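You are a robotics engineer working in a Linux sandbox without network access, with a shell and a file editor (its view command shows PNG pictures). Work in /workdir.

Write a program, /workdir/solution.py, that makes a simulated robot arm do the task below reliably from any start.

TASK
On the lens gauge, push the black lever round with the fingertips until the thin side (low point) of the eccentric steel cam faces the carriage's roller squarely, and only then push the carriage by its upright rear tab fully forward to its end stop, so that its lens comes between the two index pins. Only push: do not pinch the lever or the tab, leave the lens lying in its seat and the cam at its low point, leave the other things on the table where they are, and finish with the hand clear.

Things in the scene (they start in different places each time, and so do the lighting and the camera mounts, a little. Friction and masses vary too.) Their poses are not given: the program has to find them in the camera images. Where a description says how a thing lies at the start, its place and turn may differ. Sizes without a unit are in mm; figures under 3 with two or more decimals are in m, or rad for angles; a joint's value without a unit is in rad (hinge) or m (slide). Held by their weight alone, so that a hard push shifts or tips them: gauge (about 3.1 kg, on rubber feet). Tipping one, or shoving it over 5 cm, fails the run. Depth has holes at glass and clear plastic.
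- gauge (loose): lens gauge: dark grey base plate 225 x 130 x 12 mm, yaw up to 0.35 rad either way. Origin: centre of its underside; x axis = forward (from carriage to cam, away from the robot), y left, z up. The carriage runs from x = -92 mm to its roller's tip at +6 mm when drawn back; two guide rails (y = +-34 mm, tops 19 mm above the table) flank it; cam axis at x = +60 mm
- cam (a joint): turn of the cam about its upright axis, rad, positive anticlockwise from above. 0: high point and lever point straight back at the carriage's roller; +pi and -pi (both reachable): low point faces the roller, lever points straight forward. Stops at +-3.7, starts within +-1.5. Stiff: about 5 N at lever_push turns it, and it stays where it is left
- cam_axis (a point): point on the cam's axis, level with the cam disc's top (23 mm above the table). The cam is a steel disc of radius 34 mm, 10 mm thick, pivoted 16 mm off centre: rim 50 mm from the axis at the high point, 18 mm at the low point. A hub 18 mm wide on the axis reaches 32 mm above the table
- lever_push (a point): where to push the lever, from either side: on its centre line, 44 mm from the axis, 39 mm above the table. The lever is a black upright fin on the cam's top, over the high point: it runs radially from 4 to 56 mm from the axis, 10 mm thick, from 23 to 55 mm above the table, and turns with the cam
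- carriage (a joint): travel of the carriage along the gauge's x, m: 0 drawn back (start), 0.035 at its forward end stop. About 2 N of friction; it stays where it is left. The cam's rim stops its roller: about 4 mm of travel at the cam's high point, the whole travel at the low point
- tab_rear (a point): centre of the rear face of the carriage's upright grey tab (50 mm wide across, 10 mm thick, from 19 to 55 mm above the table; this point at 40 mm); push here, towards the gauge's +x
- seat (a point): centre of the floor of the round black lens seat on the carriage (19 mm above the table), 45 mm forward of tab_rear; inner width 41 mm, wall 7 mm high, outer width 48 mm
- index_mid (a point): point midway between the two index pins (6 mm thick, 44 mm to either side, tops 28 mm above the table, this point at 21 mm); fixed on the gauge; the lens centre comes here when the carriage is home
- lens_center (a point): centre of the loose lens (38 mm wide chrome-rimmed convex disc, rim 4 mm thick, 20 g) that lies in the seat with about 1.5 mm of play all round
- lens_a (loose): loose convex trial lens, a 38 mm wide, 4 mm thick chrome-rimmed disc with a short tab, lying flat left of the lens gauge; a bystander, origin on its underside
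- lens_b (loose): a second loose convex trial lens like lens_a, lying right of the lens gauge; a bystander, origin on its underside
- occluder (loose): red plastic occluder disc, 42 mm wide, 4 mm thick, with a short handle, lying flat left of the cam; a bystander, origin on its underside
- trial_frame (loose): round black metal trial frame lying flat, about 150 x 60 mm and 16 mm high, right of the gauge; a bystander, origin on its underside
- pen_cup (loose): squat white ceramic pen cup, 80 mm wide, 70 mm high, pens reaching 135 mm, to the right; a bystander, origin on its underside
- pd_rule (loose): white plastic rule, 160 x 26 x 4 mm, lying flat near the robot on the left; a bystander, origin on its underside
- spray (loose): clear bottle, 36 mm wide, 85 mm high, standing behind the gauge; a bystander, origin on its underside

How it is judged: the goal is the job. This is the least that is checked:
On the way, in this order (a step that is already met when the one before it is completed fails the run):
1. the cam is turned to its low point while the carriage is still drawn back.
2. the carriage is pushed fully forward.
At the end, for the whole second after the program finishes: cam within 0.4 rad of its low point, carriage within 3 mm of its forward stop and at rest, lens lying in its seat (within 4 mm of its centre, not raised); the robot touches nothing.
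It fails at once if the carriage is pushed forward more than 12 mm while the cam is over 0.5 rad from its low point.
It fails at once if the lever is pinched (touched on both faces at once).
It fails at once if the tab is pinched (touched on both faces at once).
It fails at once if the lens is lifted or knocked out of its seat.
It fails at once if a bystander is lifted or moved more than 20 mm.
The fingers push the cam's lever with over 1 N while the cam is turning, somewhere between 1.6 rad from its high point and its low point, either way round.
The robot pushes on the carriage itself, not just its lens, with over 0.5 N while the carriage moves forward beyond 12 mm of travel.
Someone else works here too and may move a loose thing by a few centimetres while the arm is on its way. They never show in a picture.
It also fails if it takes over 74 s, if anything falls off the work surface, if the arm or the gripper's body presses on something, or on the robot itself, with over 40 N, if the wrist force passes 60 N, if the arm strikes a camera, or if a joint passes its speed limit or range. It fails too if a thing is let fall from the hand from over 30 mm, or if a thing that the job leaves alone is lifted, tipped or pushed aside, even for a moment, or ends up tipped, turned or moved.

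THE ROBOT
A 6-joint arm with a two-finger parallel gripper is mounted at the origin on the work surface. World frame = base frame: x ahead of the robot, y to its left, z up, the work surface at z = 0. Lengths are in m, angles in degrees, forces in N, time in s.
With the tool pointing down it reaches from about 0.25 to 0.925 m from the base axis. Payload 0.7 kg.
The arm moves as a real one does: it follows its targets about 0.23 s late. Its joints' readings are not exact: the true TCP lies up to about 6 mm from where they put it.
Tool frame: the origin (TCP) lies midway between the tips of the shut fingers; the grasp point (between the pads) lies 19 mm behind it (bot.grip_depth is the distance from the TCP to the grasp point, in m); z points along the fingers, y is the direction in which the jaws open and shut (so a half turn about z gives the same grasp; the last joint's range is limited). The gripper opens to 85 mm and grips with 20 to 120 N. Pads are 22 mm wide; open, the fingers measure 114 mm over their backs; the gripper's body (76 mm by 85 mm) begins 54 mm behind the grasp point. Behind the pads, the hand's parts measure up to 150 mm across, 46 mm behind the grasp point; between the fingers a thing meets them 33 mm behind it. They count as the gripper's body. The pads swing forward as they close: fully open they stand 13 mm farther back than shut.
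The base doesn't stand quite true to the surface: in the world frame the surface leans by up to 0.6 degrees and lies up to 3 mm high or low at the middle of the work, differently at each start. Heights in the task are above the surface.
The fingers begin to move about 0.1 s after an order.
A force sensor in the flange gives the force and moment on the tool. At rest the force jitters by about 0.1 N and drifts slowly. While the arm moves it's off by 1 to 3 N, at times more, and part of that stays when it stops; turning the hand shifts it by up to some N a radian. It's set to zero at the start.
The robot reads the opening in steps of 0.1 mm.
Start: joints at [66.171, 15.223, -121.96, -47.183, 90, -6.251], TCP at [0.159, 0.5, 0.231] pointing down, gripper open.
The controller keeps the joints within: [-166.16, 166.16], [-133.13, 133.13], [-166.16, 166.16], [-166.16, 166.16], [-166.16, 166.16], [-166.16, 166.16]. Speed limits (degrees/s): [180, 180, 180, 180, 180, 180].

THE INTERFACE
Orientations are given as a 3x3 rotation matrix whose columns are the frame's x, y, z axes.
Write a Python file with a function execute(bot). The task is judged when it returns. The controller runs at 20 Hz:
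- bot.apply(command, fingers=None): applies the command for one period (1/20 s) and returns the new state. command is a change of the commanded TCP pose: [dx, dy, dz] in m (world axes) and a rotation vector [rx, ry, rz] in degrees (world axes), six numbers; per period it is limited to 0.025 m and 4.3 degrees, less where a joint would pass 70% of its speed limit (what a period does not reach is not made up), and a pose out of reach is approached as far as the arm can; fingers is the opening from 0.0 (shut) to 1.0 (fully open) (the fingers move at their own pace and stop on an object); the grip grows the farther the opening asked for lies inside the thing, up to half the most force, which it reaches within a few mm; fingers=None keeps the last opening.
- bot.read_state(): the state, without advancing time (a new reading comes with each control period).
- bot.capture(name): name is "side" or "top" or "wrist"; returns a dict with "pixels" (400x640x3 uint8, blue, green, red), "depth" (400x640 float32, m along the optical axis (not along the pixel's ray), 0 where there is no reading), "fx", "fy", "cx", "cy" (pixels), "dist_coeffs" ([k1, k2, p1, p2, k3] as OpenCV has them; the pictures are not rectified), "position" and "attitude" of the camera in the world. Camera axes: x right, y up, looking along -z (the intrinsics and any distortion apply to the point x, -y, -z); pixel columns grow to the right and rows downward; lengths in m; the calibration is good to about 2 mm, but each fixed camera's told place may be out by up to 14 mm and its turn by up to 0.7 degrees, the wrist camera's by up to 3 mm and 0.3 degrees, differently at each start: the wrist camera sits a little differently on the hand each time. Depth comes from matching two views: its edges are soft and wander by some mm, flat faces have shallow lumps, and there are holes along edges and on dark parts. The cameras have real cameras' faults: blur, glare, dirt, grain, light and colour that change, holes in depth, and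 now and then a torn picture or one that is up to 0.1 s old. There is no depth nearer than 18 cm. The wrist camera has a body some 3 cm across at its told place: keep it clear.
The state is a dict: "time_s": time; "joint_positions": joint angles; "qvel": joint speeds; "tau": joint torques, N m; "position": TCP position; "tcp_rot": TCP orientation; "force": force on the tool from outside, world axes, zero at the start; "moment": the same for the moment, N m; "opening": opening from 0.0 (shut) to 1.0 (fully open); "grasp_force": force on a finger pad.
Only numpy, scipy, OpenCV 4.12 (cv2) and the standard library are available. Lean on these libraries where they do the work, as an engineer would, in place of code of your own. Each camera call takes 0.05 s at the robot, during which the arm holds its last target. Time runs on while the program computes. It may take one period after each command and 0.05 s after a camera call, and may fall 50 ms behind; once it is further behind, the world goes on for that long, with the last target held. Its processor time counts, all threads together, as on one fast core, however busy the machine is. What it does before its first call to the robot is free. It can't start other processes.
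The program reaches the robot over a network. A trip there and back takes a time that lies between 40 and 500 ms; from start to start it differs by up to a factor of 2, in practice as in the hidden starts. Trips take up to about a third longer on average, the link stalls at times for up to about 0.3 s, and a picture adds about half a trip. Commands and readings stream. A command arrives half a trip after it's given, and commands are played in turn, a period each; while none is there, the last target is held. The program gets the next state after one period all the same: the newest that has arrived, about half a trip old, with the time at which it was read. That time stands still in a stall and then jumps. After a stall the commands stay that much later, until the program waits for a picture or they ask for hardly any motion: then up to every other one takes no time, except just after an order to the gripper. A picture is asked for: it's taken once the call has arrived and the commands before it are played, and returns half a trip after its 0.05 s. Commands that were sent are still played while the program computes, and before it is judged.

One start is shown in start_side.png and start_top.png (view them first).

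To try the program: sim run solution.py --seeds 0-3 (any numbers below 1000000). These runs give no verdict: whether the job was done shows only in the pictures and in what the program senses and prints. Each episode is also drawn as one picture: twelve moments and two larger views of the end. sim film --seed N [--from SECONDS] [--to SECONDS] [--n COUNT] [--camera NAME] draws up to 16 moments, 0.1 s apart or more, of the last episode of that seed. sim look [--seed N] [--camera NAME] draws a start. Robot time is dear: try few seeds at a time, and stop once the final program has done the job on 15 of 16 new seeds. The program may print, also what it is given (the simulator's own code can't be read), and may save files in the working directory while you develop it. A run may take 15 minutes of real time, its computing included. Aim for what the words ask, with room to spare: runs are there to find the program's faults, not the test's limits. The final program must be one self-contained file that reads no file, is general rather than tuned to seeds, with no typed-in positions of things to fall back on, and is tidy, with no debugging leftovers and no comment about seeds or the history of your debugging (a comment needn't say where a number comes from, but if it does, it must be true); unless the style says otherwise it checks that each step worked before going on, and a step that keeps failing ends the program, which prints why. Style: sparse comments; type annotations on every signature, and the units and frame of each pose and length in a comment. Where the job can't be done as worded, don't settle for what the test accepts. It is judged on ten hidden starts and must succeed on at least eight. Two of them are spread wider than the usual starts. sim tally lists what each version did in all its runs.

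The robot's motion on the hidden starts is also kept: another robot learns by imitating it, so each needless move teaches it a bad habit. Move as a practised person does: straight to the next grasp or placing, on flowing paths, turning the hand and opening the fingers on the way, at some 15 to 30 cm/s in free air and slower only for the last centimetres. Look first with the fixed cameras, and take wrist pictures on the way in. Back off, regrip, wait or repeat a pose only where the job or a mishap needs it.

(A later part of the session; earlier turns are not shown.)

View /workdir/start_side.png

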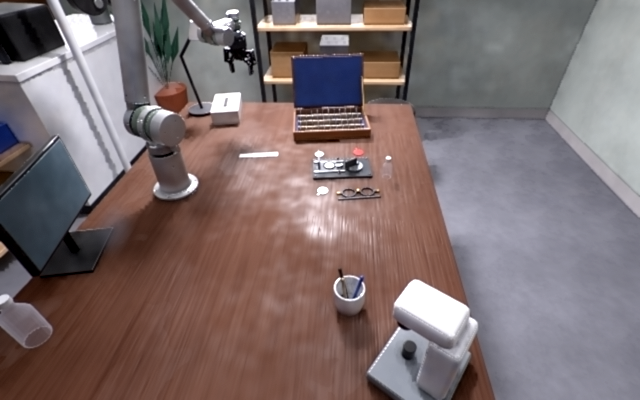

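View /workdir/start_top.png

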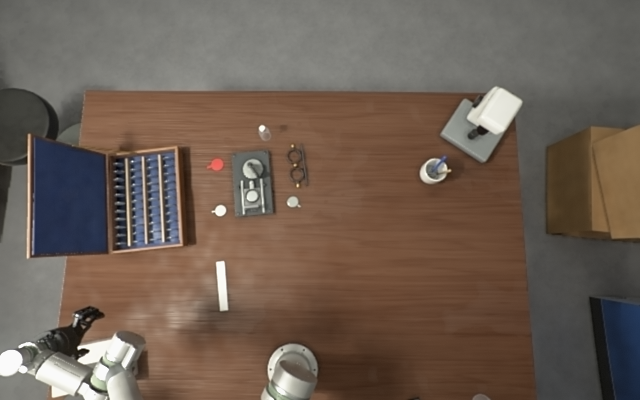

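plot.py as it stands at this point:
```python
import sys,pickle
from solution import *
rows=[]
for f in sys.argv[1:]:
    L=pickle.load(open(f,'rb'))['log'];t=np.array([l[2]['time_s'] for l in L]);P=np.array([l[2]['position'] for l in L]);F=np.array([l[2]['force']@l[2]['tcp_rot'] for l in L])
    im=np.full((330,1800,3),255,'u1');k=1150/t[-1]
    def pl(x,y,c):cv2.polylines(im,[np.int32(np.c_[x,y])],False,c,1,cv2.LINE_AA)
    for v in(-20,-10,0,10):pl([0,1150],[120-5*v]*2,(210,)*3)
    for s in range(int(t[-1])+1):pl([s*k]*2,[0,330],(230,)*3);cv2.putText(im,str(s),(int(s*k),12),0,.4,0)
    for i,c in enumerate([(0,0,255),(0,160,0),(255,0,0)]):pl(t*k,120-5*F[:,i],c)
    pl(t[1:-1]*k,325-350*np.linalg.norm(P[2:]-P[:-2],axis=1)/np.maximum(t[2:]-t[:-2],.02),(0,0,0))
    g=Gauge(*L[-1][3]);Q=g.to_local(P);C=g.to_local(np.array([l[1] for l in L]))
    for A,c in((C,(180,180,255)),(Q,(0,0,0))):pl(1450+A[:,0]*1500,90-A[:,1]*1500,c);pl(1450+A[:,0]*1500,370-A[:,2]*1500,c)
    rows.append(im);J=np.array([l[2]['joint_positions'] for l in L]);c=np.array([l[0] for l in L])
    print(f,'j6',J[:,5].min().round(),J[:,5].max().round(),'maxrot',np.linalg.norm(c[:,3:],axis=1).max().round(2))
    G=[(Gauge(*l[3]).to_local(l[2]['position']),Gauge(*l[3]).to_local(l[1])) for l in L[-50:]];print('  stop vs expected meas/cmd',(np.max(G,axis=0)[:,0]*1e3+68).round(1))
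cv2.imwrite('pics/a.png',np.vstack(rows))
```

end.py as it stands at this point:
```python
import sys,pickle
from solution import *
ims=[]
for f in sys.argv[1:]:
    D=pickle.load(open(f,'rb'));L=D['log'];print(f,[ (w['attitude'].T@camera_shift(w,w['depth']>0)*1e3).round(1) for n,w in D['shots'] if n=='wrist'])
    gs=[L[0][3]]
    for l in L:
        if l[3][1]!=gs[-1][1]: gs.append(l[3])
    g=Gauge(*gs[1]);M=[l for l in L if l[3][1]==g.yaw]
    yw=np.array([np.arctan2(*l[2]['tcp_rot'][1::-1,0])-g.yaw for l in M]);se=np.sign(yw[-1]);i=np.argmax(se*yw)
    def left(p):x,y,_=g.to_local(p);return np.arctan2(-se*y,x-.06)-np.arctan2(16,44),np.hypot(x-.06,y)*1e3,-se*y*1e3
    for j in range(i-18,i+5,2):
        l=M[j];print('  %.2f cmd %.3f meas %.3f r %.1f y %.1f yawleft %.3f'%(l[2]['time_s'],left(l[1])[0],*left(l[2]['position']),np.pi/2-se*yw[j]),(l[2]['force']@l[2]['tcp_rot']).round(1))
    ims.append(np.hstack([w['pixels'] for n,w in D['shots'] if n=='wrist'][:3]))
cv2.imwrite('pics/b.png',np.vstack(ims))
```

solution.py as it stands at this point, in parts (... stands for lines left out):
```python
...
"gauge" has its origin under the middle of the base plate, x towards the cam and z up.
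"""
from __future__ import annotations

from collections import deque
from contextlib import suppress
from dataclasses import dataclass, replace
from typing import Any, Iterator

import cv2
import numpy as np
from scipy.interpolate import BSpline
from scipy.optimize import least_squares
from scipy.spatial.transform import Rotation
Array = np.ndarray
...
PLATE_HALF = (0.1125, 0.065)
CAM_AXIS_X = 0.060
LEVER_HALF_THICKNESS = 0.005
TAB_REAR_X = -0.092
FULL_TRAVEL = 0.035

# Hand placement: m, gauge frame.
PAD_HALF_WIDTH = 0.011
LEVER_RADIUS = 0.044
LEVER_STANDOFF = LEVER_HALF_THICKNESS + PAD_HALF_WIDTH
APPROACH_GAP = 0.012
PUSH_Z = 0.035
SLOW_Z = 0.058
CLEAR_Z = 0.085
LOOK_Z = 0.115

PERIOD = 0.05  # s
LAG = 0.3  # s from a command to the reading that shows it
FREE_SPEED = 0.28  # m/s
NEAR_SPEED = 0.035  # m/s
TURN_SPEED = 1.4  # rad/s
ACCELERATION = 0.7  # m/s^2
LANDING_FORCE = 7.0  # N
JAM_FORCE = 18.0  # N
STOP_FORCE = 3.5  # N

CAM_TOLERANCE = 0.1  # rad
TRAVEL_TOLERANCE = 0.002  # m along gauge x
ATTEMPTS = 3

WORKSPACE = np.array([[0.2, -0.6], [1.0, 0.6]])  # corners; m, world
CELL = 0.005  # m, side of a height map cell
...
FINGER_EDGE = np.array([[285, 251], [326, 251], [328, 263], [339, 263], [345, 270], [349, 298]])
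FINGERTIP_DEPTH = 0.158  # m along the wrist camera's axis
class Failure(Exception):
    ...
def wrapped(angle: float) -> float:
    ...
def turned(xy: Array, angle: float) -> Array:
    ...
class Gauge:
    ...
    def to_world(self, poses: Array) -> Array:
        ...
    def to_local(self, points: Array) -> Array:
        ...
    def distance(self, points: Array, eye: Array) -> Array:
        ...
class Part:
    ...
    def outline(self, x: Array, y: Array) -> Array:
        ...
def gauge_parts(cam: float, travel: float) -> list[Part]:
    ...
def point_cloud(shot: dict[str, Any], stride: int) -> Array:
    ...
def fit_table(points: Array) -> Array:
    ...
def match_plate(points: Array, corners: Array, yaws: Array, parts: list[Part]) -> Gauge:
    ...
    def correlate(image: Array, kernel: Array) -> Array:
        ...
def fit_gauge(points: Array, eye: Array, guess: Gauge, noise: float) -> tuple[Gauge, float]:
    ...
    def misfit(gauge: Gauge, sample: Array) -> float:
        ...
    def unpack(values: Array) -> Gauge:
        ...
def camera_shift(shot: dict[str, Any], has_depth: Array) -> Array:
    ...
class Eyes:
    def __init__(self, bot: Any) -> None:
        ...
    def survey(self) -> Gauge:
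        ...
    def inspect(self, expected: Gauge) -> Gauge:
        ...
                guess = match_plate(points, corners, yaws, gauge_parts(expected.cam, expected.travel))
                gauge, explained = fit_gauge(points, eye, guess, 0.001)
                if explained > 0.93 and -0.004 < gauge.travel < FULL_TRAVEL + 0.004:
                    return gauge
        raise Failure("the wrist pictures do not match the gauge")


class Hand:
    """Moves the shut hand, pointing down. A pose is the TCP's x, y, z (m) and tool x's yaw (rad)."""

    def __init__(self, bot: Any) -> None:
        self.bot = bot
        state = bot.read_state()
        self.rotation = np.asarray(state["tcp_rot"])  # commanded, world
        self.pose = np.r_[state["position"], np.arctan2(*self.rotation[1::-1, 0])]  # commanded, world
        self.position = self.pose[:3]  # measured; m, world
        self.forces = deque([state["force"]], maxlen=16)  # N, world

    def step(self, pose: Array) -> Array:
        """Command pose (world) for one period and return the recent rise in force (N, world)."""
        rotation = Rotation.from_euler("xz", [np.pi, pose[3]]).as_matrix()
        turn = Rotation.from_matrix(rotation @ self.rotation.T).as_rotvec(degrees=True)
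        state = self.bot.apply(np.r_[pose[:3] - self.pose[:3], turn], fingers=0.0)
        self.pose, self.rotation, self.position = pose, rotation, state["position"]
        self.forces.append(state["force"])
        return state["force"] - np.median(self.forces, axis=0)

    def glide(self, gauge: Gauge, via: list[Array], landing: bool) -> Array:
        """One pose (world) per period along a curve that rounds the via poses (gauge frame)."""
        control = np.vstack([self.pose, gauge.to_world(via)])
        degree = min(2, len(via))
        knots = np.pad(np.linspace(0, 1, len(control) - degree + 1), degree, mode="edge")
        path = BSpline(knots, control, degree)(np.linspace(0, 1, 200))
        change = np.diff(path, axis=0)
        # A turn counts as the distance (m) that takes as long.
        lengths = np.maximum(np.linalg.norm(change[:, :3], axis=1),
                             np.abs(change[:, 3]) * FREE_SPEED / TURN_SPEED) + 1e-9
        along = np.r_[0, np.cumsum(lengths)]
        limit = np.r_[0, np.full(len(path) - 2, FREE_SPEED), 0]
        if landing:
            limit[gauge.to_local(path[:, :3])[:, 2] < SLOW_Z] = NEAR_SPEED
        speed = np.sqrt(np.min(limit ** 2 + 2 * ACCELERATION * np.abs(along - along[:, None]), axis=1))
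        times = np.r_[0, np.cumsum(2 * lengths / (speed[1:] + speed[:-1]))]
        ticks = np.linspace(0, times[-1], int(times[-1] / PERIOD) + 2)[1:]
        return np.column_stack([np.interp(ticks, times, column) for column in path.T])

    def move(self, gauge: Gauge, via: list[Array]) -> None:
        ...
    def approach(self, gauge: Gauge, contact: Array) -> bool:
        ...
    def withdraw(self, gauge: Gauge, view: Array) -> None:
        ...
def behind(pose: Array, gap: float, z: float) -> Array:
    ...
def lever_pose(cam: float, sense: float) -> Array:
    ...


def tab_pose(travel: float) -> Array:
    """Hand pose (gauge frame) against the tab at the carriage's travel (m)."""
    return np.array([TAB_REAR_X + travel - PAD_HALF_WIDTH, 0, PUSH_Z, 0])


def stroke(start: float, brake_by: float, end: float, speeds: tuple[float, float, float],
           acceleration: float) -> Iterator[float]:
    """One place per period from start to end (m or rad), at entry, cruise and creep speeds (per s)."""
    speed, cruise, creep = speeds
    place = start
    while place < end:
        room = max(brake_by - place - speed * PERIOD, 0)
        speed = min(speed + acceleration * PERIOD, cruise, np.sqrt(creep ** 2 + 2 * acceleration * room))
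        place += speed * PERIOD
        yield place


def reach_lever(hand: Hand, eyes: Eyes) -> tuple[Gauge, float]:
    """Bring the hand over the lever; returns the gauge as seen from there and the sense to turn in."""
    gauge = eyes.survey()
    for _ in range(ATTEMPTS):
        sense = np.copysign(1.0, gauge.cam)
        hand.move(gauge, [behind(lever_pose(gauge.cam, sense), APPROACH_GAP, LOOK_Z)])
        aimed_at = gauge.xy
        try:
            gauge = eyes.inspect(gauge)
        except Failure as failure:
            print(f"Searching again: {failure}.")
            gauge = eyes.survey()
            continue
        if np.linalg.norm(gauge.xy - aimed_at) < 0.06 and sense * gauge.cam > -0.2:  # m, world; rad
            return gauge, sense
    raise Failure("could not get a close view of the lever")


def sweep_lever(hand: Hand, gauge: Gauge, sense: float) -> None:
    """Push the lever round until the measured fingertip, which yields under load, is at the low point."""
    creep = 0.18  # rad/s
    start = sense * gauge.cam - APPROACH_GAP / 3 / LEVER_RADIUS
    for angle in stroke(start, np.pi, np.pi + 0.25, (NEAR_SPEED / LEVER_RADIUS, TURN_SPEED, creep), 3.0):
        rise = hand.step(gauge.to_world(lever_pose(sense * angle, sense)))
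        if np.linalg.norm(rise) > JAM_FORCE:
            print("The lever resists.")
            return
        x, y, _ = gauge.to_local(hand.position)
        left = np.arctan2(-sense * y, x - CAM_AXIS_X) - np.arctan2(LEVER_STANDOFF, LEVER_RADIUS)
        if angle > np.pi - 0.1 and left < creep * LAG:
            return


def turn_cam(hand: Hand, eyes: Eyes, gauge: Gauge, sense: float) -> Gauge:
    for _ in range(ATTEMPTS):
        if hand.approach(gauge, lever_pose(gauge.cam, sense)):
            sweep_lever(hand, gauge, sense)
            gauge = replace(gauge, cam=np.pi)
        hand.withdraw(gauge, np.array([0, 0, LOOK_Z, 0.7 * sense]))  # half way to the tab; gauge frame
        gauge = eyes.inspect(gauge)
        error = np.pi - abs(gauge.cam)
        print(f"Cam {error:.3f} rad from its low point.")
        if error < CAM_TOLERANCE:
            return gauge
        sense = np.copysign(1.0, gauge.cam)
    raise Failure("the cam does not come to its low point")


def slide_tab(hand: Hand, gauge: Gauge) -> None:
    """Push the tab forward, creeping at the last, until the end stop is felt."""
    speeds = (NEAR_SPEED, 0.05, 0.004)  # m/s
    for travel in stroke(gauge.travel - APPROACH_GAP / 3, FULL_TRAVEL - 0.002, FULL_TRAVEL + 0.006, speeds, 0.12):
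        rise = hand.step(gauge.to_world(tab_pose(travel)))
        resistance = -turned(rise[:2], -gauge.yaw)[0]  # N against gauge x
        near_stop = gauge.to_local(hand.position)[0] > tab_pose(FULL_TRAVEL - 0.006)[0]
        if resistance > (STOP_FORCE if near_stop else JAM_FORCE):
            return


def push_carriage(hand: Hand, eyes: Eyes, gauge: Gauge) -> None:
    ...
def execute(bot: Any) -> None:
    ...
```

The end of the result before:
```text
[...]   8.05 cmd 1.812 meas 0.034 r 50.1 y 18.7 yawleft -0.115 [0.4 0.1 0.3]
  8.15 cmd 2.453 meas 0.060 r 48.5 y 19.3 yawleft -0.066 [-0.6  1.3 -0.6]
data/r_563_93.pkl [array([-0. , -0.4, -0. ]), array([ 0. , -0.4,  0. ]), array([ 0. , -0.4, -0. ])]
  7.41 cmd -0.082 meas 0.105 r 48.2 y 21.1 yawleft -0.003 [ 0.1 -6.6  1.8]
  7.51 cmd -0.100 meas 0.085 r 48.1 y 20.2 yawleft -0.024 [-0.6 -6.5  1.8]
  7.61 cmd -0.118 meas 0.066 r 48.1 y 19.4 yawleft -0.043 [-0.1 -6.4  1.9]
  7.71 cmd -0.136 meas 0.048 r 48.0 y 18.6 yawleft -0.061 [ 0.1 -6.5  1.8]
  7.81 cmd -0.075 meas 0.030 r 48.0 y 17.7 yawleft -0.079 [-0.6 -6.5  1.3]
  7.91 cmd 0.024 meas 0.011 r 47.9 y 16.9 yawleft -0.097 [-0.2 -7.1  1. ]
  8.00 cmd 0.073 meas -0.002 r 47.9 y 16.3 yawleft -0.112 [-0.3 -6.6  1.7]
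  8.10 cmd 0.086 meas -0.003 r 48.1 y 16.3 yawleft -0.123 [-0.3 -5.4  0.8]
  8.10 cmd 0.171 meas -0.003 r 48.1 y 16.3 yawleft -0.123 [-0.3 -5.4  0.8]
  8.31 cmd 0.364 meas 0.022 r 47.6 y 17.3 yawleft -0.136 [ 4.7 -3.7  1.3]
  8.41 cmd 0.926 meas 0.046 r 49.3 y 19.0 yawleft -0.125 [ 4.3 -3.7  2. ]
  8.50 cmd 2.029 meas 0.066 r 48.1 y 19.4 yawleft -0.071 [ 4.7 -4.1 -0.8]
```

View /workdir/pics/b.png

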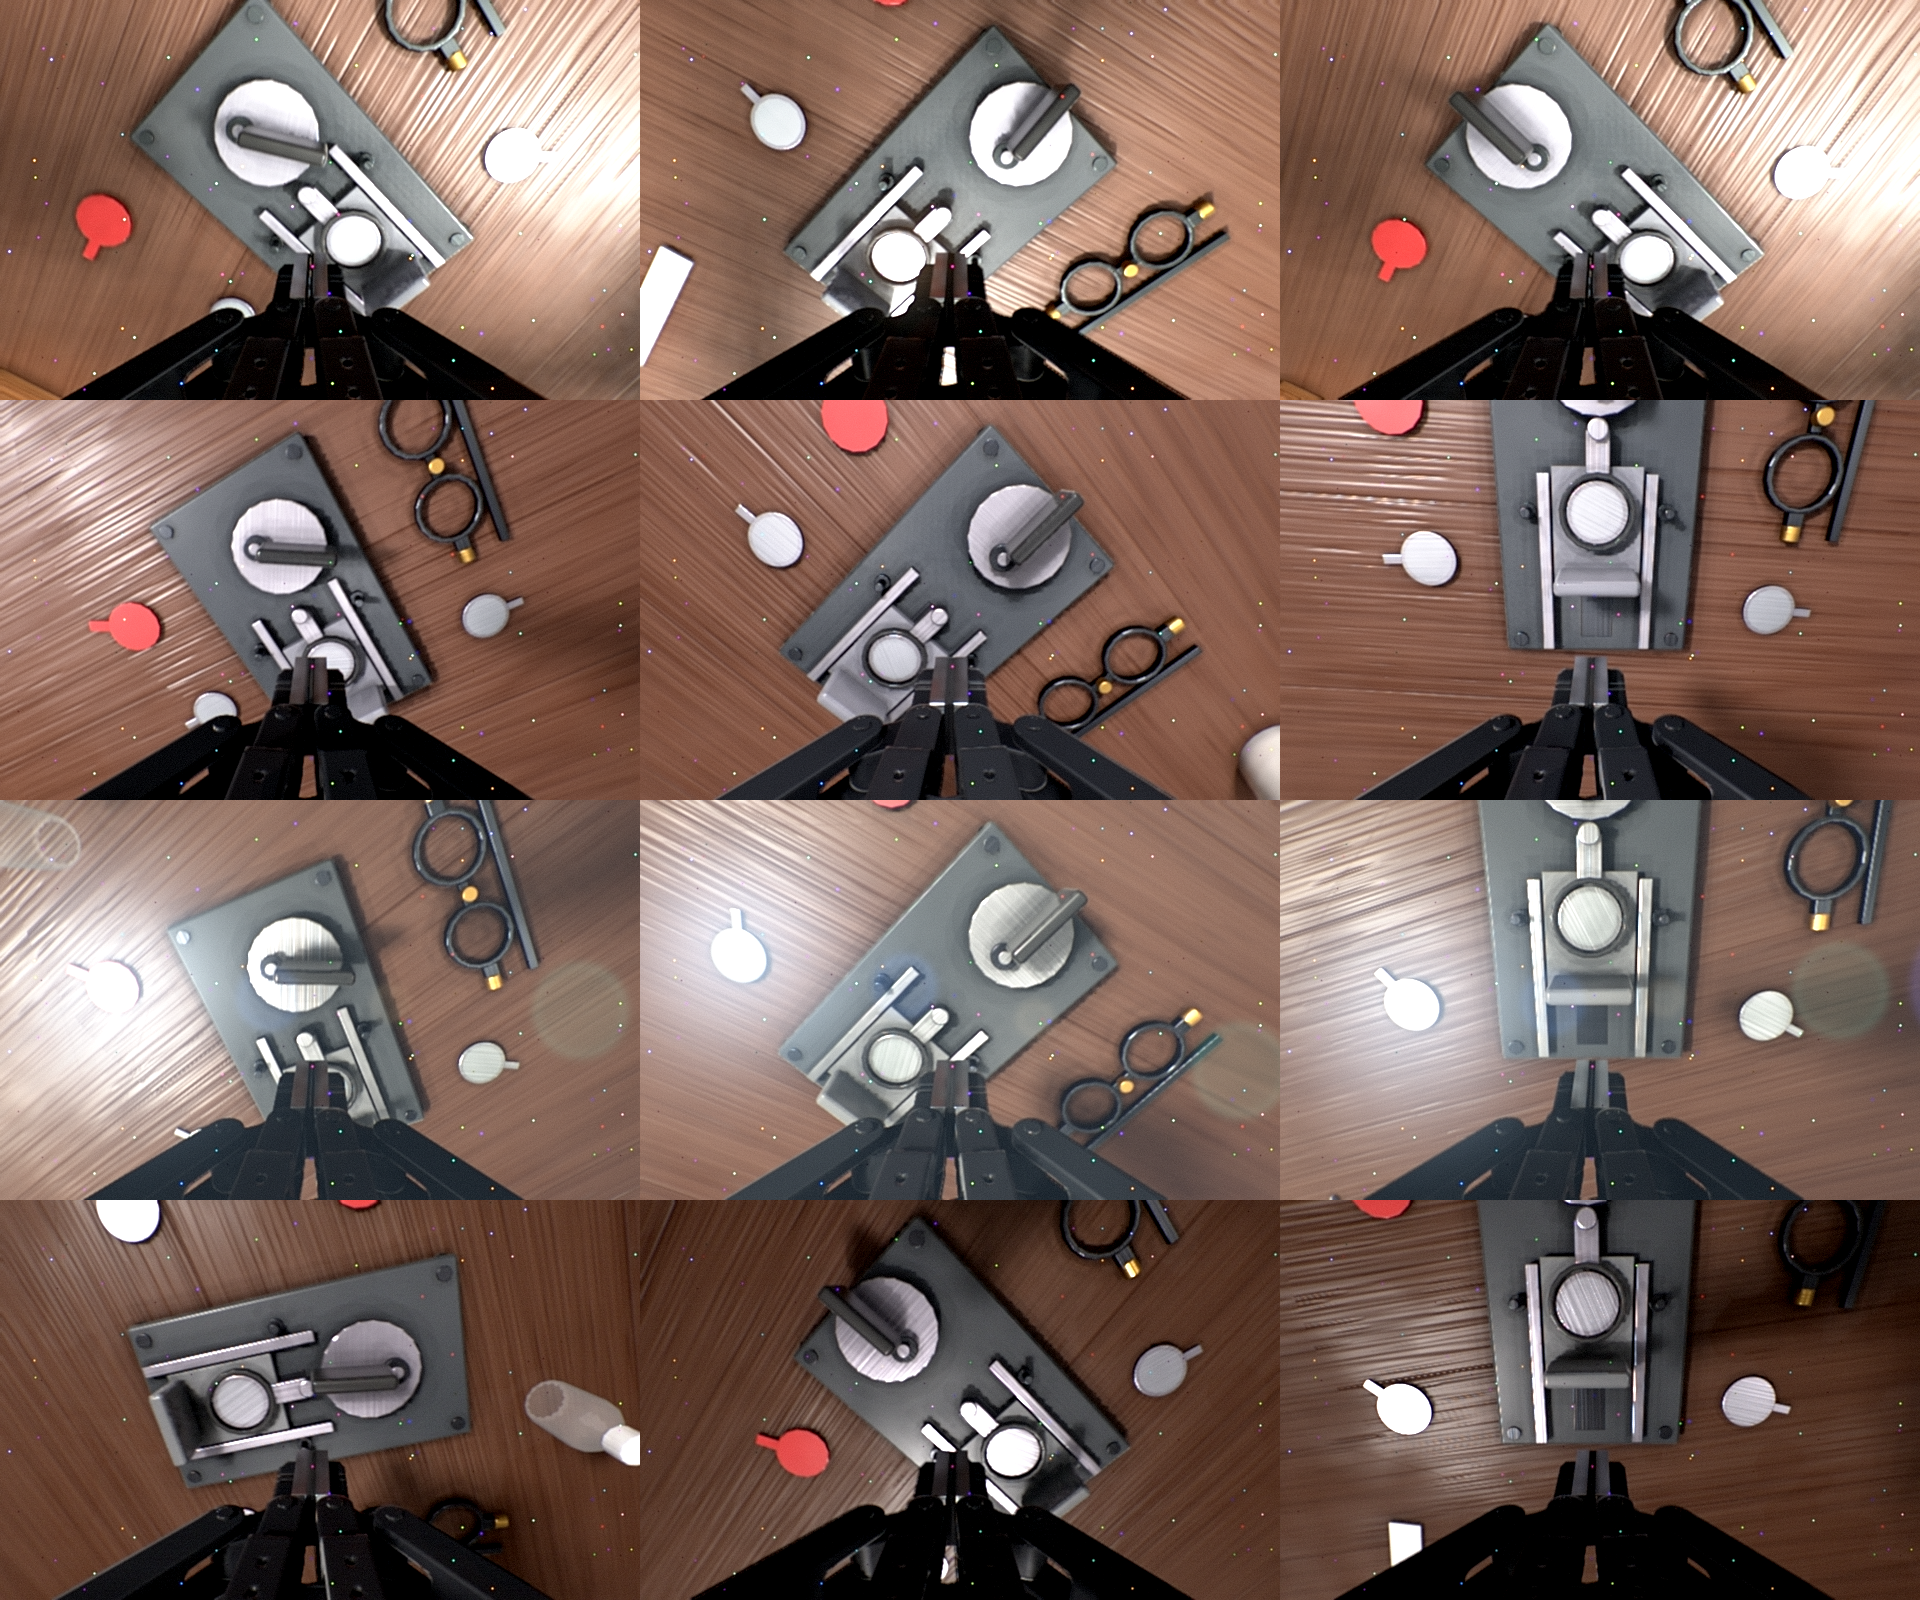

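```bash
cd /workdir; python3 - <<'E'
s=open('solution.py').read()
a=s.index("    creep = 0.18");b=s.index("def turn_cam")
s=s[:a]+'''    speeds = (NEAR_SPEED / LEVER_RADIUS, TURN_SPEED, 0.18)  # rad/s
    start = sense * gauge.cam - APPROACH_GAP / 3 / LEVER_RADIUS
    recent: deque[tuple[float, float]] = deque(maxlen=4)
    for angle in stroke(start, np.pi - 0.04, np.pi + 0.25, speeds, 2.5):
        rise = hand.step(gauge.to_world(lever_pose(sense * angle, sense)))
        if np.linalg.norm(rise) > JAM_FORCE:
            print("The lever resists.")
            return
        x, y, _ = gauge.to_local(hand.position) - [CAM_AXIS_X, 0, 0]  # m from the cam's axis, gauge axes
        to_go = np.arctan2(-sense * y, x) - np.arcsin(LEVER_STANDOFF / max(np.hypot(x, y), LEVER_STANDOFF))
        recent.append((hand.time, to_go))
        rate = (recent[0][1] - to_go) / max(hand.time - recent[0][0], PERIOD)
        if angle > np.pi - 0.04 and to_go < rate * LAG:
            return


'''+s[b:]
s=s.replace("LAG = 0.3  # s from a command to the reading that shows it","LAG = 0.35  # s from a command to the reading that shows it")
s=s.replace("""        self.forces = deque""","""        self.time = state["time_s"]
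        self.forces = deque""")
s=s.replace("""        self.pose, self.rotation, self.position = pose, rotation, state["position"]
""","""        self.pose, self.rotation = pose, rotation
        self.position, self.time = state["position"], state["time_s"]
""")
open('solution.py','w').write(s)
E
mkdir -p old; mv data/r_* old; cat solution.py wrap.txt > dev.py; sim run dev.py --seeds 4,6,7,8 || sim run dev.py --seeds 6-9
cat solution.py > fault.py; cat >> fault.py <<'E'
_i=Eyes.inspect;_s=Eyes.survey;_n=[0,0]
def _sv(s):
    g=_s(s);return replace(g,xy=g.xy+[-.03,.03],yaw=g.yaw+.2)
def _in(s,e):
    g=_i(s,e);_n[0]+=1;print('  true',(g.xy*1e3).round(1),round(g.yaw,3),round(g.cam,3),round(g.travel,4))
    if _n[0]==1: return replace(g,xy=g.xy+turned(np.array([.026,0]),g.yaw+g.cam-np.sign(g.cam)*np.pi/2))
    if abs(g.cam)>3.04 and not _n[1]: _n[1]=1;return replace(g,xy=g.xy+turned(np.array([.026,0]),g.yaw))
    return g
Eyes.inspect=_in;Eyes.survey=_sv
E
sim run fault.py --seeds 0
```

```text
seed 4: ran (18.32 s, 0.34 s of it while the program computed)
  peaks (forces smoothed over 0.04 s; joint_speed as a share of its limit): {'wrist_N': 11.55, 'joint_speed': 0.47}
  printed:
      fit [496.2 118.4] yaw -0.312 cam 0.769 tr -0.1 q 0.973
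      fit [497.3 114.8] yaw -0.275 cam 0.577 tr -0.2 q 0.977
      fit [497.2 114.6] yaw -0.273 cam 3.026 tr 0.7 q 0.980
    Cam 0.116 rad from its low point.
      fit [498.  114.1] yaw -0.274 cam 3.089 tr -0.3 q 0.975
    Cam 0.053 rad from its low point.
      fit [498.  115.4] yaw -0.280 cam 3.022 tr 35.0 q 0.976
    Carriage at 35.0 of 35 mm.
    /workdir/data/r_496_118.pkl
seed 6: ran (16.72 s, 0.28 s of it while the program computed)
  peaks (forces smoothed over 0.04 s; joint_speed as a share of its limit): {'wrist_N': 19.33, 'joint_speed': 0.45}
  printed:
      fit [ 637.4 -156.8] yaw -0.085 cam -0.572 tr -1.7 q 0.981
      fit [ 640.2 -148.5] yaw -0.071 cam -0.563 tr 1.4 q 0.970
      fit [ 641.5 -152.3] yaw -0.070 cam -3.075 tr 0.3 q 0.976
    Cam 0.066 rad from its low point.
      fit [ 642.2 -149.2] yaw -0.072 cam -3.115 tr 35.0 q 0.963
    Carriage at 35.0 of 35 mm.
    /workdir/data/r_637_-156.pkl
seed 7: ran (16.32 s, 0.33 s of it while the program computed)
  peaks (forces smoothed over 0.04 s; joint_speed as a share of its limit): {'wrist_N': 22.68, 'joint_speed': 0.44}
  printed:
      fit [636.9  82.7] yaw -0.189 cam -0.749 tr 1.0 q 0.972
      fit [638.2  87. ] yaw -0.175 cam -0.698 tr 0.7 q 0.971
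      fit [637.6  85.3] yaw -0.174 cam -3.103 tr 0.1 q 0.978
    Cam 0.039 rad from its low point.
      fit [639.3  86.8] yaw -0.174 cam -3.063 tr 34.7 q 0.968
    Carriage at 34.7 of 35 mm.
    /workdir/data/r_636_82.pkl
seed 8: ran (14.04 s, 0.36 s of it while the program computed)
  peaks (forces smoothed over 0.04 s; joint_speed as a share of its limit): {'wrist_N': 13.79, 'joint_speed': 0.42}
  printed:
      fit [526.   85.2] yaw 0.182 cam 1.363 tr 3.2 q 0.968
      fit [522.4  91.8] yaw 0.221 cam 1.373 tr -0.0 q 0.979
      fit [523.3  93.8] yaw 0.213 cam 3.046 tr -0.3 q 0.976
    Cam 0.096 rad from its low point.
      fit [523.5  93.5] yaw 0.214 cam 3.091 tr 34.7 q 0.965
    Carriage at 34.7 of 35 mm.
    /workdir/data/r_525_85.pkl
seed 4 drawn, picture: /workdir/pics/film_14_4.png
seed 6 drawn, picture: /workdir/pics/film_14_6.png
seed 7 drawn, picture: /workdir/pics/film_14_7.png
seed 8 drawn, picture: /workdir/pics/film_14_8.png
4 run
seed 0: stopped at 5.07 s: the force at the wrist passed 60 N (5.07 s, 0.12 s of it while the program computed)
  peaks (forces smoothed over 0.04 s; joint_speed as a share of its limit): {'wrist_N': 60.59, 'joint_speed': 0.21}
  printed:
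      true [ 643.8 -134.4] -0.327 0.205 0.0001
    The fingers landed on something.
seed 0 drawn, picture: /workdir/pics/film_15_0.png
1 run
```

```bash
cd /workdir; sed -i 's/range(i-18,i+5,2)/range(i-16,i+5,1)/' end.py; python3 end.py data/r_496* data/r_525*; sed -i 's/i+5,1)/i+5,2)/' end.py;python3 end.py data/r_63*; python3 plot.py data/r_*
```

View /workdir/pics/a.png

```text
data/r_496_118.pkl [array([0.9, 0.4, 0. ]), array([ 0.9,  0.4, -0. ]), array([ 0.9,  0.4, -0. ]), array([ 0.9,  0.4, -0. ])]
  6.63 cmd 0.030 meas 0.428 r 47.6 y 33.4 yawleft 0.335 [-4.2 -3.9 -2.3]
  6.69 cmd 0.021 meas 0.371 r 47.7 y 31.4 yawleft 0.276 [-4.  -3.2 -1.7]
  6.73 cmd 0.039 meas 0.333 r 47.7 y 30.0 yawleft 0.238 [-3.2 -3.7 -2. ]
  6.78 cmd 0.086 meas 0.294 r 47.7 y 28.6 yawleft 0.198 [-4.  -3.1 -1.2]
  6.83 cmd 0.143 meas 0.259 r 47.7 y 27.2 yawleft 0.163 [-3.6 -2.4 -1.5]
  6.88 cmd 0.186 meas 0.235 r 47.7 y 26.3 yawleft 0.139 [-3.9 -2.  -0.8]
  6.91 cmd 0.216 meas 0.217 r 47.7 y 25.6 yawleft 0.121 [-3.5 -1.9 -1.3]
  6.99 cmd 0.233 meas 0.184 r 47.7 y 24.2 yawleft 0.087 [-3.8 -1.3 -1. ]
  7.03 cmd 0.239 meas 0.171 r 47.7 y 23.7 yawleft 0.074 [-4.2 -2.1 -1. ]
  7.08 cmd 0.253 meas 0.153 r 47.6 y 22.9 yawleft 0.060 [-4.1 -1.9 -0.3]
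  7.14 cmd 0.315 meas 0.133 r 47.5 y 22.0 yawleft 0.047 [-3.7 -1.5  1.1]
  7.19 cmd 0.412 meas 0.127 r 47.5 y 21.8 yawleft 0.039 [-3.9 -0.8  1.2]
  7.22 cmd 0.566 meas 0.127 r 47.5 y 21.8 yawleft 0.034 [-4.1  0.4  0.2]
  7.28 cmd 0.826 meas 0.132 r 47.1 y 21.8 yawleft 0.027 [-3.1  1.6  3.6]
  7.34 cmd 1.255 meas 0.136 r 46.7 y 21.8 yawleft 0.022 [-1.6 -0.4  3.7]
  7.39 cmd 1.788 meas 0.133 r 47.5 y 22.0 yawleft 0.019 [-0.2  0.2  1.6]
  7.43 cmd 2.198 meas 0.133 r 48.4 y 22.4 yawleft 0.019 [0.4 0.4 1.1]
  7.47 cmd 2.443 meas 0.136 r 49.0 y 22.8 yawleft 0.020 [0.2 0.3 0.5]
  7.53 cmd 2.582 meas 0.146 r 48.6 y 23.1 yawleft 0.041 [ 0.6  1.3 -0. ]
  7.59 cmd 2.663 meas 0.190 r 46.3 y 23.7 yawleft 0.083 [-0.4  0.3 -0.9]
  7.63 cmd 2.713 meas 0.233 r 43.0 y 23.6 yawleft 0.121 [ 0.5  0.1 -0.4]
data/r_525_85.pkl [array([ 2.2,  3.1, -0. ]), array([2.2, 3.1, 0. ]), array([ 2.2,  3.1, -0. ])]
  6.22 cmd 0.088 meas 0.481 r 46.1 y 34.0 yawleft 0.454 [-4.8 -4.2 -4.3]
  6.26 cmd 0.069 meas 0.440 r 46.2 y 32.8 yawleft 0.413 [-4.6 -4.3 -4.6]
  6.33 cmd 0.055 meas 0.355 r 46.3 y 29.9 yawleft 0.328 [-3.9 -2.9 -3.6]
  6.37 cmd 0.045 meas 0.320 r 46.3 y 28.7 yawleft 0.293 [-4.7 -2.5 -2.9]
  6.43 cmd 0.036 meas 0.258 r 46.4 y 26.5 yawleft 0.231 [-5.2 -2.9 -3.5]
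  6.46 cmd 0.053 meas 0.237 r 46.4 y 25.7 yawleft 0.211 [-4.9 -2.5 -3.3]
  6.53 cmd 0.100 meas 0.189 r 46.5 y 23.8 yawleft 0.162 [-5.3 -2.6 -2.6]
  6.58 cmd 0.156 meas 0.154 r 46.5 y 22.4 yawleft 0.127 [-4.9 -2.2 -2.7]
  6.62 cmd 0.200 meas 0.137 r 46.5 y 21.7 yawleft 0.111 [-4.3 -1.8 -2.8]
  6.67 cmd 0.230 meas 0.116 r 46.6 y 20.9 yawleft 0.090 [-5.1 -2.  -3. ]
  6.73 cmd 0.247 meas 0.097 r 46.6 y 20.1 yawleft 0.069 [-4.9 -1.8 -2.6]
  6.78 cmd 0.254 meas 0.094 r 46.7 y 20.0 yawleft 0.058 [-4.9 -1.5 -2.2]
  6.83 cmd 0.266 meas 0.094 r 46.8 y 20.0 yawleft 0.050 [-5.1 -0.7 -2.7]
  6.88 cmd 0.326 meas 0.094 r 46.8 y 20.1 yawleft 0.044 [-5.6  0.8 -3.5]
  6.92 cmd 0.424 meas 0.100 r 46.4 y 20.1 yawleft 0.039 [-2.9  3.4  2.5]
  6.97 cmd 0.577 meas 0.113 r 46.0 y 20.5 yawleft 0.035 [-0.7  2.4  1.2]
  7.03 cmd 0.833 meas 0.137 r 46.7 y 21.8 yawleft 0.033 [-0.4  2.9  1.5]
  7.08 cmd 1.254 meas 0.162 r 47.7 y 23.3 yawleft 0.035 [-1.1  3.5  1.3]
  7.11 cmd 1.778 meas 0.174 r 48.2 y 24.1 yawleft 0.038 [-1.3  2.9  0.9]
  7.17 cmd 2.189 meas 0.184 r 48.7 y 24.8 yawleft 0.067 [-1.4  3.7 -0.8]
  7.24 cmd 2.437 meas 0.222 r 44.4 y 24.0 yawleft 0.119 [-1.4  2.9  0. ]
data/r_636_82.pkl [array([1.8, 2.2, 0. ]), array([ 1.8,  2.2, -0. ]), array([ 1.8,  2.6, -0. ])]
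  7.92 cmd -0.138 meas 0.094 r 48.6 y 20.8 yawleft -0.070 [-2.1  0.4  1.2]
  8.03 cmd -0.156 meas 0.076 r 48.4 y 19.9 yawleft -0.088 [-1.8 -0.5  0.6]
  8.12 cmd -0.174 meas 0.057 r 48.4 y 19.1 yawleft -0.106 [-2.1  0.3  1.6]
  8.22 cmd -0.166 meas 0.039 r 48.3 y 18.3 yawleft -0.124 [-1.8 -0.3  1.4]
  8.32 cmd -0.063 meas 0.023 r 48.3 y 17.5 yawleft -0.141 [-1.6  0.1  1.1]
  8.43 cmd 0.011 meas 0.008 r 48.2 y 16.9 yawleft -0.158 [-1.5  0.3  1.1]
  8.50 cmd 0.035 meas 0.008 r 48.4 y 16.9 yawleft -0.166 [-1.   1.   2.2]
  8.62 cmd 0.077 meas 0.010 r 48.1 y 16.9 yawleft -0.175 [-0.3  2.4  4. ]
  8.72 cmd 0.197 meas 0.019 r 48.0 y 17.3 yawleft -0.179 [3.8 3.  1.7]
  8.82 cmd 0.511 meas 0.026 r 49.6 y 18.1 yawleft -0.158 [3.6 3.3 0.3]
  8.91 cmd 1.529 meas 0.050 r 46.9 y 18.2 yawleft -0.090 [ 3.4  2.6 -0.7]
data/r_637_-156.pkl [array([-0.4,  3.1, -0. ]), array([-0.4,  3.1, -0. ]), array([-0.4,  3.1, -0. ])]
  8.75 cmd -0.157 meas 0.069 r 51.0 y 20.7 yawleft -0.091 [ 3.  -1.2  0.6]
  8.84 cmd -0.175 meas 0.053 r 51.0 y 19.9 yawleft -0.107 [ 3.2 -1.2  0.6]
  8.95 cmd -0.193 meas 0.035 r 50.8 y 19.0 yawleft -0.127 [ 2.5 -1.3  0.9]
  9.04 cmd -0.185 meas 0.019 r 50.8 y 18.3 yawleft -0.143 [ 2.8 -1.9  0.9]
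  9.14 cmd -0.085 meas 0.002 r 50.6 y 17.4 yawleft -0.161 [ 3.1 -1.6  0.7]
  9.25 cmd -0.011 meas -0.008 r 50.7 y 16.9 yawleft -0.177 [ 3.7 -1.6  1.2]
  9.34 cmd 0.015 meas -0.007 r 50.6 y 17.0 yawleft -0.186 [ 3.8 -2.   0. ]
  9.45 cmd 0.047 meas 0.008 r 48.9 y 17.1 yawleft -0.195 [7.5 1.  2.6]
  9.55 cmd 0.145 meas 0.014 r 48.8 y 17.3 yawleft -0.198 [8.2 1.1 1.1]
  9.65 cmd 0.379 meas 0.002 r 50.1 y 17.2 yawleft -0.169 [ 8.   0.  -0.1]
  9.74 cmd 1.167 meas 0.051 r 46.4 y 18.0 yawleft -0.093 [ 9.3  0.8 -1.3]
data/r_496_118.pkl j6 -72.0 79.0 maxrot 4.01
  stop vs expected meas/cmd [0.1 2. ]
data/r_525_85.pkl j6 -98.0 1.0 maxrot 4.01
  stop vs expected meas/cmd [-1.  1.]
data/r_636_82.pkl j6 -37.0 112.0 maxrot 4.01
  stop vs expected meas/cmd [0.2 2.6]
data/r_637_-156.pkl j6 -72.0 91.0 maxrot 4.01
  stop vs expected meas/cmd [-1.1  0.9]
```

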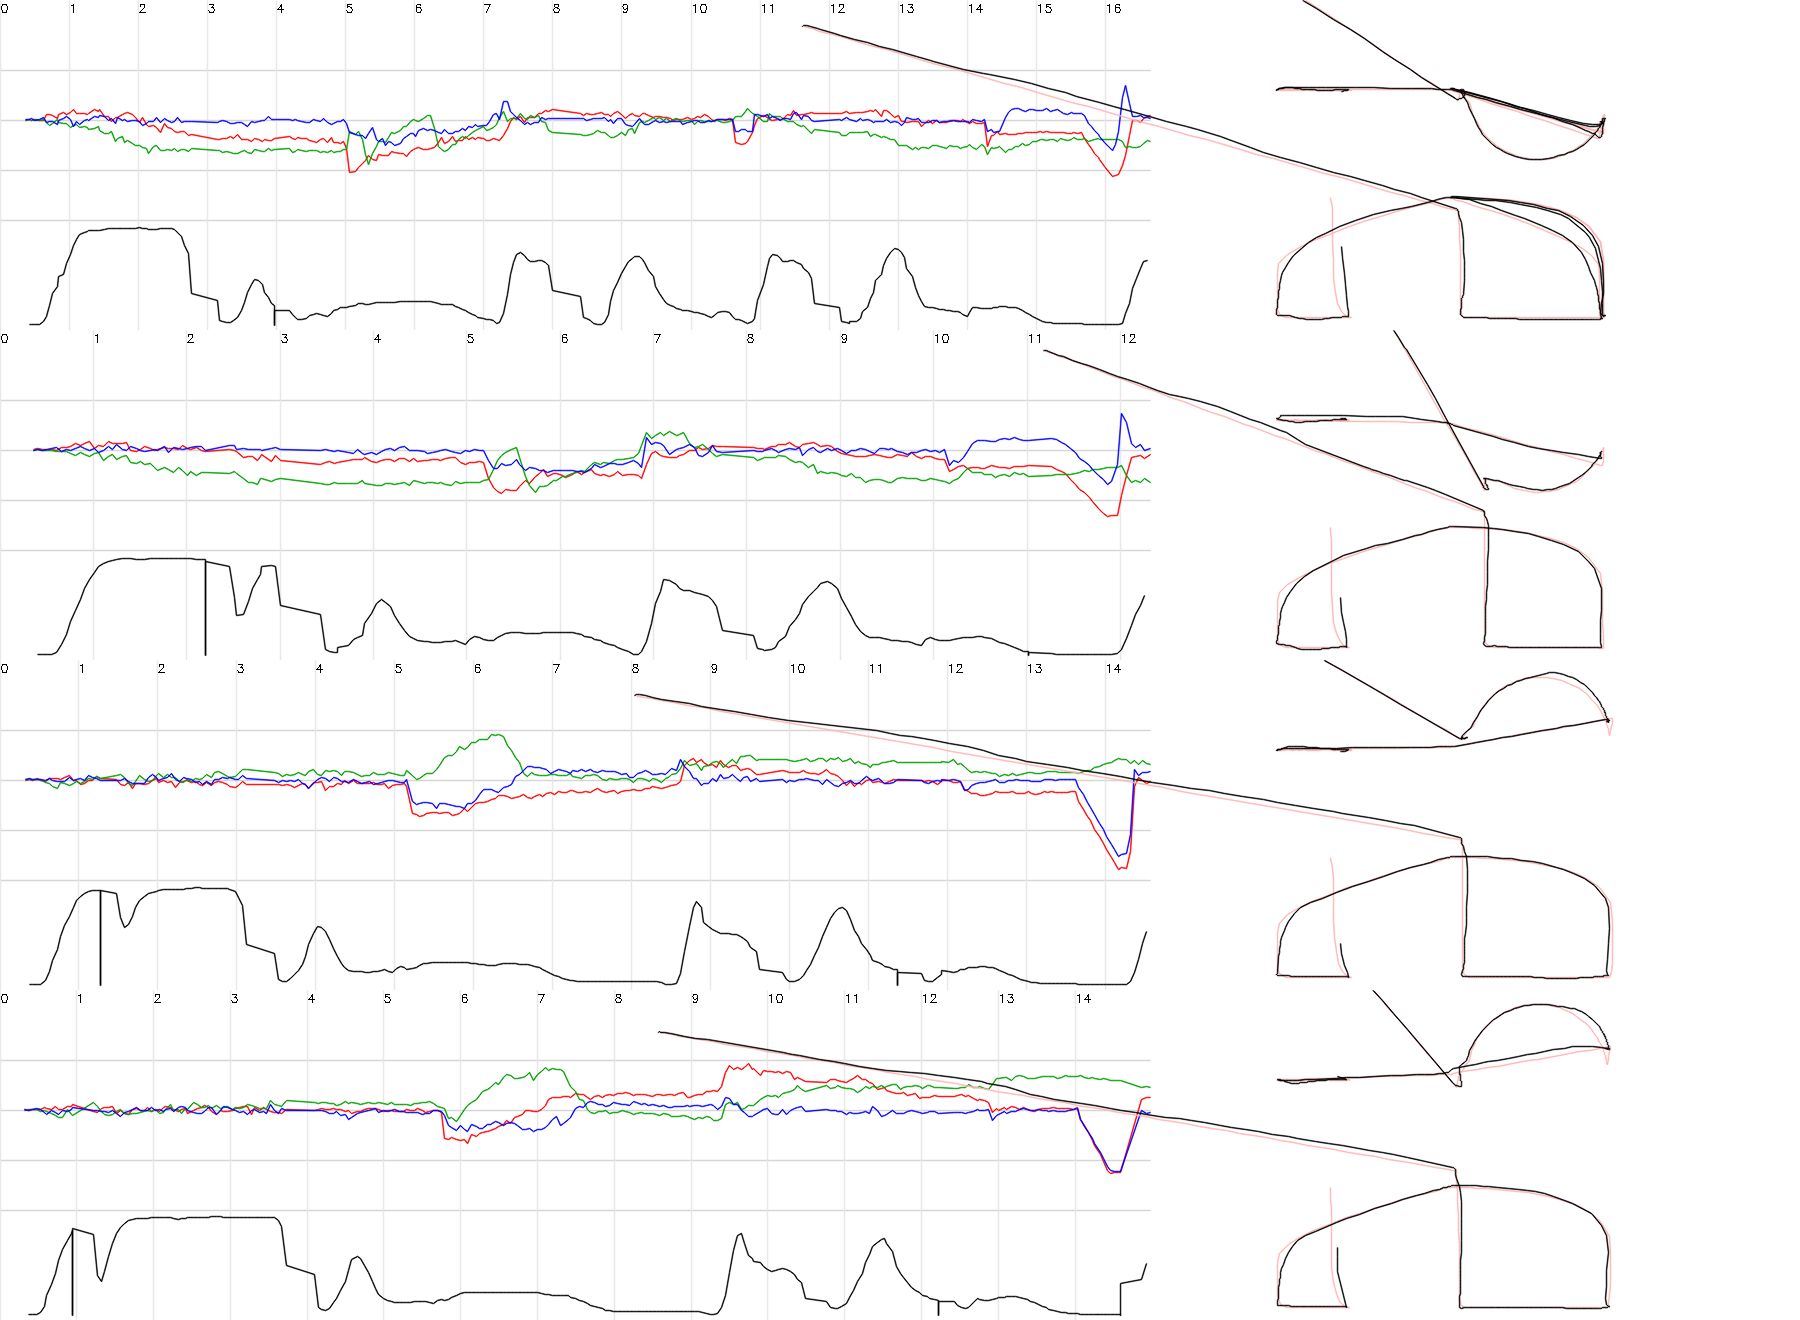

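```bash
cd /workdir; python3 - <<'E'
s=open('solution.py').read()
def cut(a,b,new):
    global s
    i=s.index(a);j=s.index(b,i);s=s[:i]+new+s[j:]
cut("def stroke","def reach_lever",'''def next_speed(speed: float, room: float, cruise: float, creep: float, acceleration: float) -> float:
    """Speed for the next period, such that it is down to creep within room (all in m or all in rad; s)."""
    braking = np.sqrt(creep ** 2 + 2 * acceleration * max(room - speed * PERIOD, 0))
    return min(speed + acceleration * PERIOD, cruise, braking)


''')
cut("def sweep_lever","def turn_cam",'''def sweep_lever(hand: Hand, gauge: Gauge, sense: float) -> None:
    """Push the lever round to the low point, turning the hand with it. Angles count in that sense."""
    angle = sense * gauge.cam - ENTRY_GAP / LEVER_RADIUS
    speed, goal = NEAR_SPEED / LEVER_RADIUS, np.pi
    while angle < goal:
        speed = next_speed(speed, goal - angle, TURN_SPEED, creep=0.15, acceleration=2.0)
        angle += speed * PERIOD
        rise = hand.step(gauge.to_world(lever_pose(sense * angle, sense)))
        if np.linalg.norm(rise) > JAM_FORCE:
            print("The lever resists.")
            return
        # The arm yields under load but the hand's yaw does not: their mismatch is the angle to make up.
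        from_axis = gauge.to_local(hand.measured[:3])[:2] - [CAM_AXIS_X, 0]  # m, gauge frame
        ahead = turned(from_axis, gauge.yaw - hand.measured[3])[0]  # m along tool x
        goal = np.pi + np.clip((LOST_MOTION - LEVER_STANDOFF - ahead) / LEVER_RADIUS, -0.1, 0.3)


''')
cut("    speeds = (NEAR_SPEED, 0.05","        rise = hand.step(gauge.to_world(tab",'''    travel, speed = gauge.travel - ENTRY_GAP, NEAR_SPEED  # m and m/s along gauge x
    while travel < FULL_TRAVEL + 0.006:
        speed = next_speed(speed, FULL_TRAVEL - 0.002 - travel, NEAR_SPEED, creep=0.004, acceleration=0.12)
        travel += speed * PERIOD
''')
s=s.replace("gauge.to_local(hand.position)","gauge.to_local(hand.measured[:3])").replace("APPROACH_GAP / 3","ENTRY_GAP").replace("Any, Iterator","Any")
s=s.replace("APPROACH_GAP = 0.012\n","APPROACH_GAP = 0.012\nENTRY_GAP = 0.005\nLOST_MOTION = 0.0013  # along the push; play that the joint readings do not show\n")
s=s.replace("SLOW_Z = 0.058\n","LANDING_Z = (0.047, 0.059)  # about the tops of the lever and the tab\n")
cut("LAG =","FREE_SPEED","")
s=s.replace("NEAR_SPEED = 0.035  # m/s\n","NEAR_SPEED = 0.04  # m/s\nLANDING_SPEED = 0.017  # m/s\n").replace("STOP_FORCE = 3.5","STOP_FORCE = 3.0")
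cut("            limit[gauge","        speed = np.sqrt",'''            height = gauge.to_local(path[:, :3])[:, 2]  # m, gauge frame
            limit[height < LANDING_Z[1]] = LANDING_SPEED
            limit[height < LANDING_Z[0]] = NEAR_SPEED
''')
cut("        self.pose = np.r_[state","        self.forces = deque",'''        self.pose = pose_of(state)  # commanded, world
        self.measured = self.pose  # world
''')
cut("        self.pose, self.rotation = pose","        self.forces.append",'''        self.pose, self.rotation, self.measured = pose, rotation, pose_of(state)
''')
s=s.replace("class Hand:",'''def pose_of(state: dict[str, Any]) -> Array:
    """The TCP's x, y, z (m) and tool x's yaw (rad); world."""
    return np.r_[state["position"], np.arctan2(state["tcp_rot"][1][0], state["tcp_rot"][0][0])]


class Hand:''')
open('solution.py','w').write(s)
f=open('fault.py').read();open('fault.txt','w').write(f[f.index('_i=Eyes'):])
E
cat solution.py fault.txt > fault.py; sim run fault.py --seeds 0; mv data/r_* old; cat solution.py wrap.txt > dev.py; sim run dev.py --seeds 4,6,8,9
```

```text
seed 0: ran (24.12 s, 0.39 s of it while the program computed)
  peaks (forces smoothed over 0.04 s; joint_speed as a share of its limit): {'wrist_N': 41.11, 'joint_speed': 0.46}
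  printed:
      true [ 643.8 -134.4] -0.327 0.205 0.0001
    The fingers landed on something.
      true [ 644.2 -132.1] -0.322 0.231 0.0002
    Cam 2.910 rad from its low point.
      true [ 644.2 -132.1] -0.323 -3.092 0.0003
    Cam 0.050 rad from its low point.
    The fingers landed on something.
      true [ 644.9 -132.3] -0.32 3.081 0.001
    Carriage at 1.0 of 35 mm.
      true [ 644.9 -132. ] -0.322 3.133 0.0351
    Carriage at 35.1 of 35 mm.
seed 0 drawn, picture: /workdir/pics/film_16_0.png
1 run
seed 4: ran (15.84 s, 0.27 s of it while the program computed)
  peaks (forces smoothed over 0.04 s; joint_speed as a share of its limit): {'wrist_N': 11.79, 'joint_speed': 0.46}
  printed:
      fit [496.2 118.4] yaw -0.312 cam 0.769 tr -0.1 q 0.973
      fit [497.3 114.8] yaw -0.275 cam 0.577 tr -0.2 q 0.977
      fit [497.6 114.3] yaw -0.274 cam -3.093 tr 0.3 q 0.976
    Cam 0.049 rad from its low point.
      fit [498.2 115.2] yaw -0.278 cam 3.134 tr 34.3 q 0.964
    Carriage at 34.3 of 35 mm.
    /workdir/data/r_496_118.pkl
seed 6: ran (16.38 s, 0.22 s of it while the program computed)
  peaks (forces smoothed over 0.04 s; joint_speed as a share of its limit): {'wrist_N': 16.85, 'joint_speed': 0.45}
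  printed:
      fit [ 637.4 -156.8] yaw -0.085 cam -0.572 tr -1.7 q 0.981
      fit [ 640.2 -148.5] yaw -0.071 cam -0.563 tr 1.4 q 0.970
      fit [ 641.4 -152.2] yaw -0.069 cam -3.110 tr 0.3 q 0.973
    Cam 0.032 rad from its low point.
      fit [ 642.  -149.2] yaw -0.072 cam -3.133 tr 35.1 q 0.966
    Carriage at 35.1 of 35 mm.
    /workdir/data/r_637_-156.pkl
seed 8: ran (15.3 s, 0.33 s of it while the program computed)
  peaks (forces smoothed over 0.04 s; joint_speed as a share of its limit): {'wrist_N': 15.57, 'joint_speed': 0.42}
  printed:
      fit [526.   85.2] yaw 0.182 cam 1.363 tr 3.2 q 0.968
      fit [522.4  91.8] yaw 0.221 cam 1.373 tr -0.0 q 0.979
      fit [523.   93.3] yaw 0.212 cam -3.117 tr 0.0 q 0.977
    Cam 0.025 rad from its low point.
      fit [523.2  93.5] yaw 0.219 cam -3.141 tr 34.9 q 0.961
    Carriage at 34.9 of 35 mm.
    /workdir/data/r_525_85.pkl
seed 9: ran (16.46 s, 0.27 s of it while the program computed)
  peaks (forces smoothed over 0.04 s; joint_speed as a share of its limit): {'wrist_N': 15.68, 'joint_speed': 0.46}
  printed:
      fit [ 642.8 -101.8] yaw 0.198 cam -0.284 tr -3.4 q 0.959
      fit [ 624.6 -103.5] yaw 0.211 cam -0.357 tr 0.5 q 0.972
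      fit [ 625.9 -106.4] yaw 0.207 cam -3.087 tr -0.4 q 0.978
    Cam 0.054 rad from its low point.
      fit [ 626.1 -103.8] yaw 0.213 cam -3.106 tr 34.8 q 0.965
    Carriage at 34.8 of 35 mm.
    /workdir/data/r_642_-101.pkl
seed 4 drawn, picture: /workdir/pics/film_20_4.png
seed 6 drawn, picture: /workdir/pics/film_20_6.png
seed 8 drawn, picture: /workdir/pics/film_20_8.png
seed 9 drawn, picture: /workdir/pics/film_20_9.png
4 run
```

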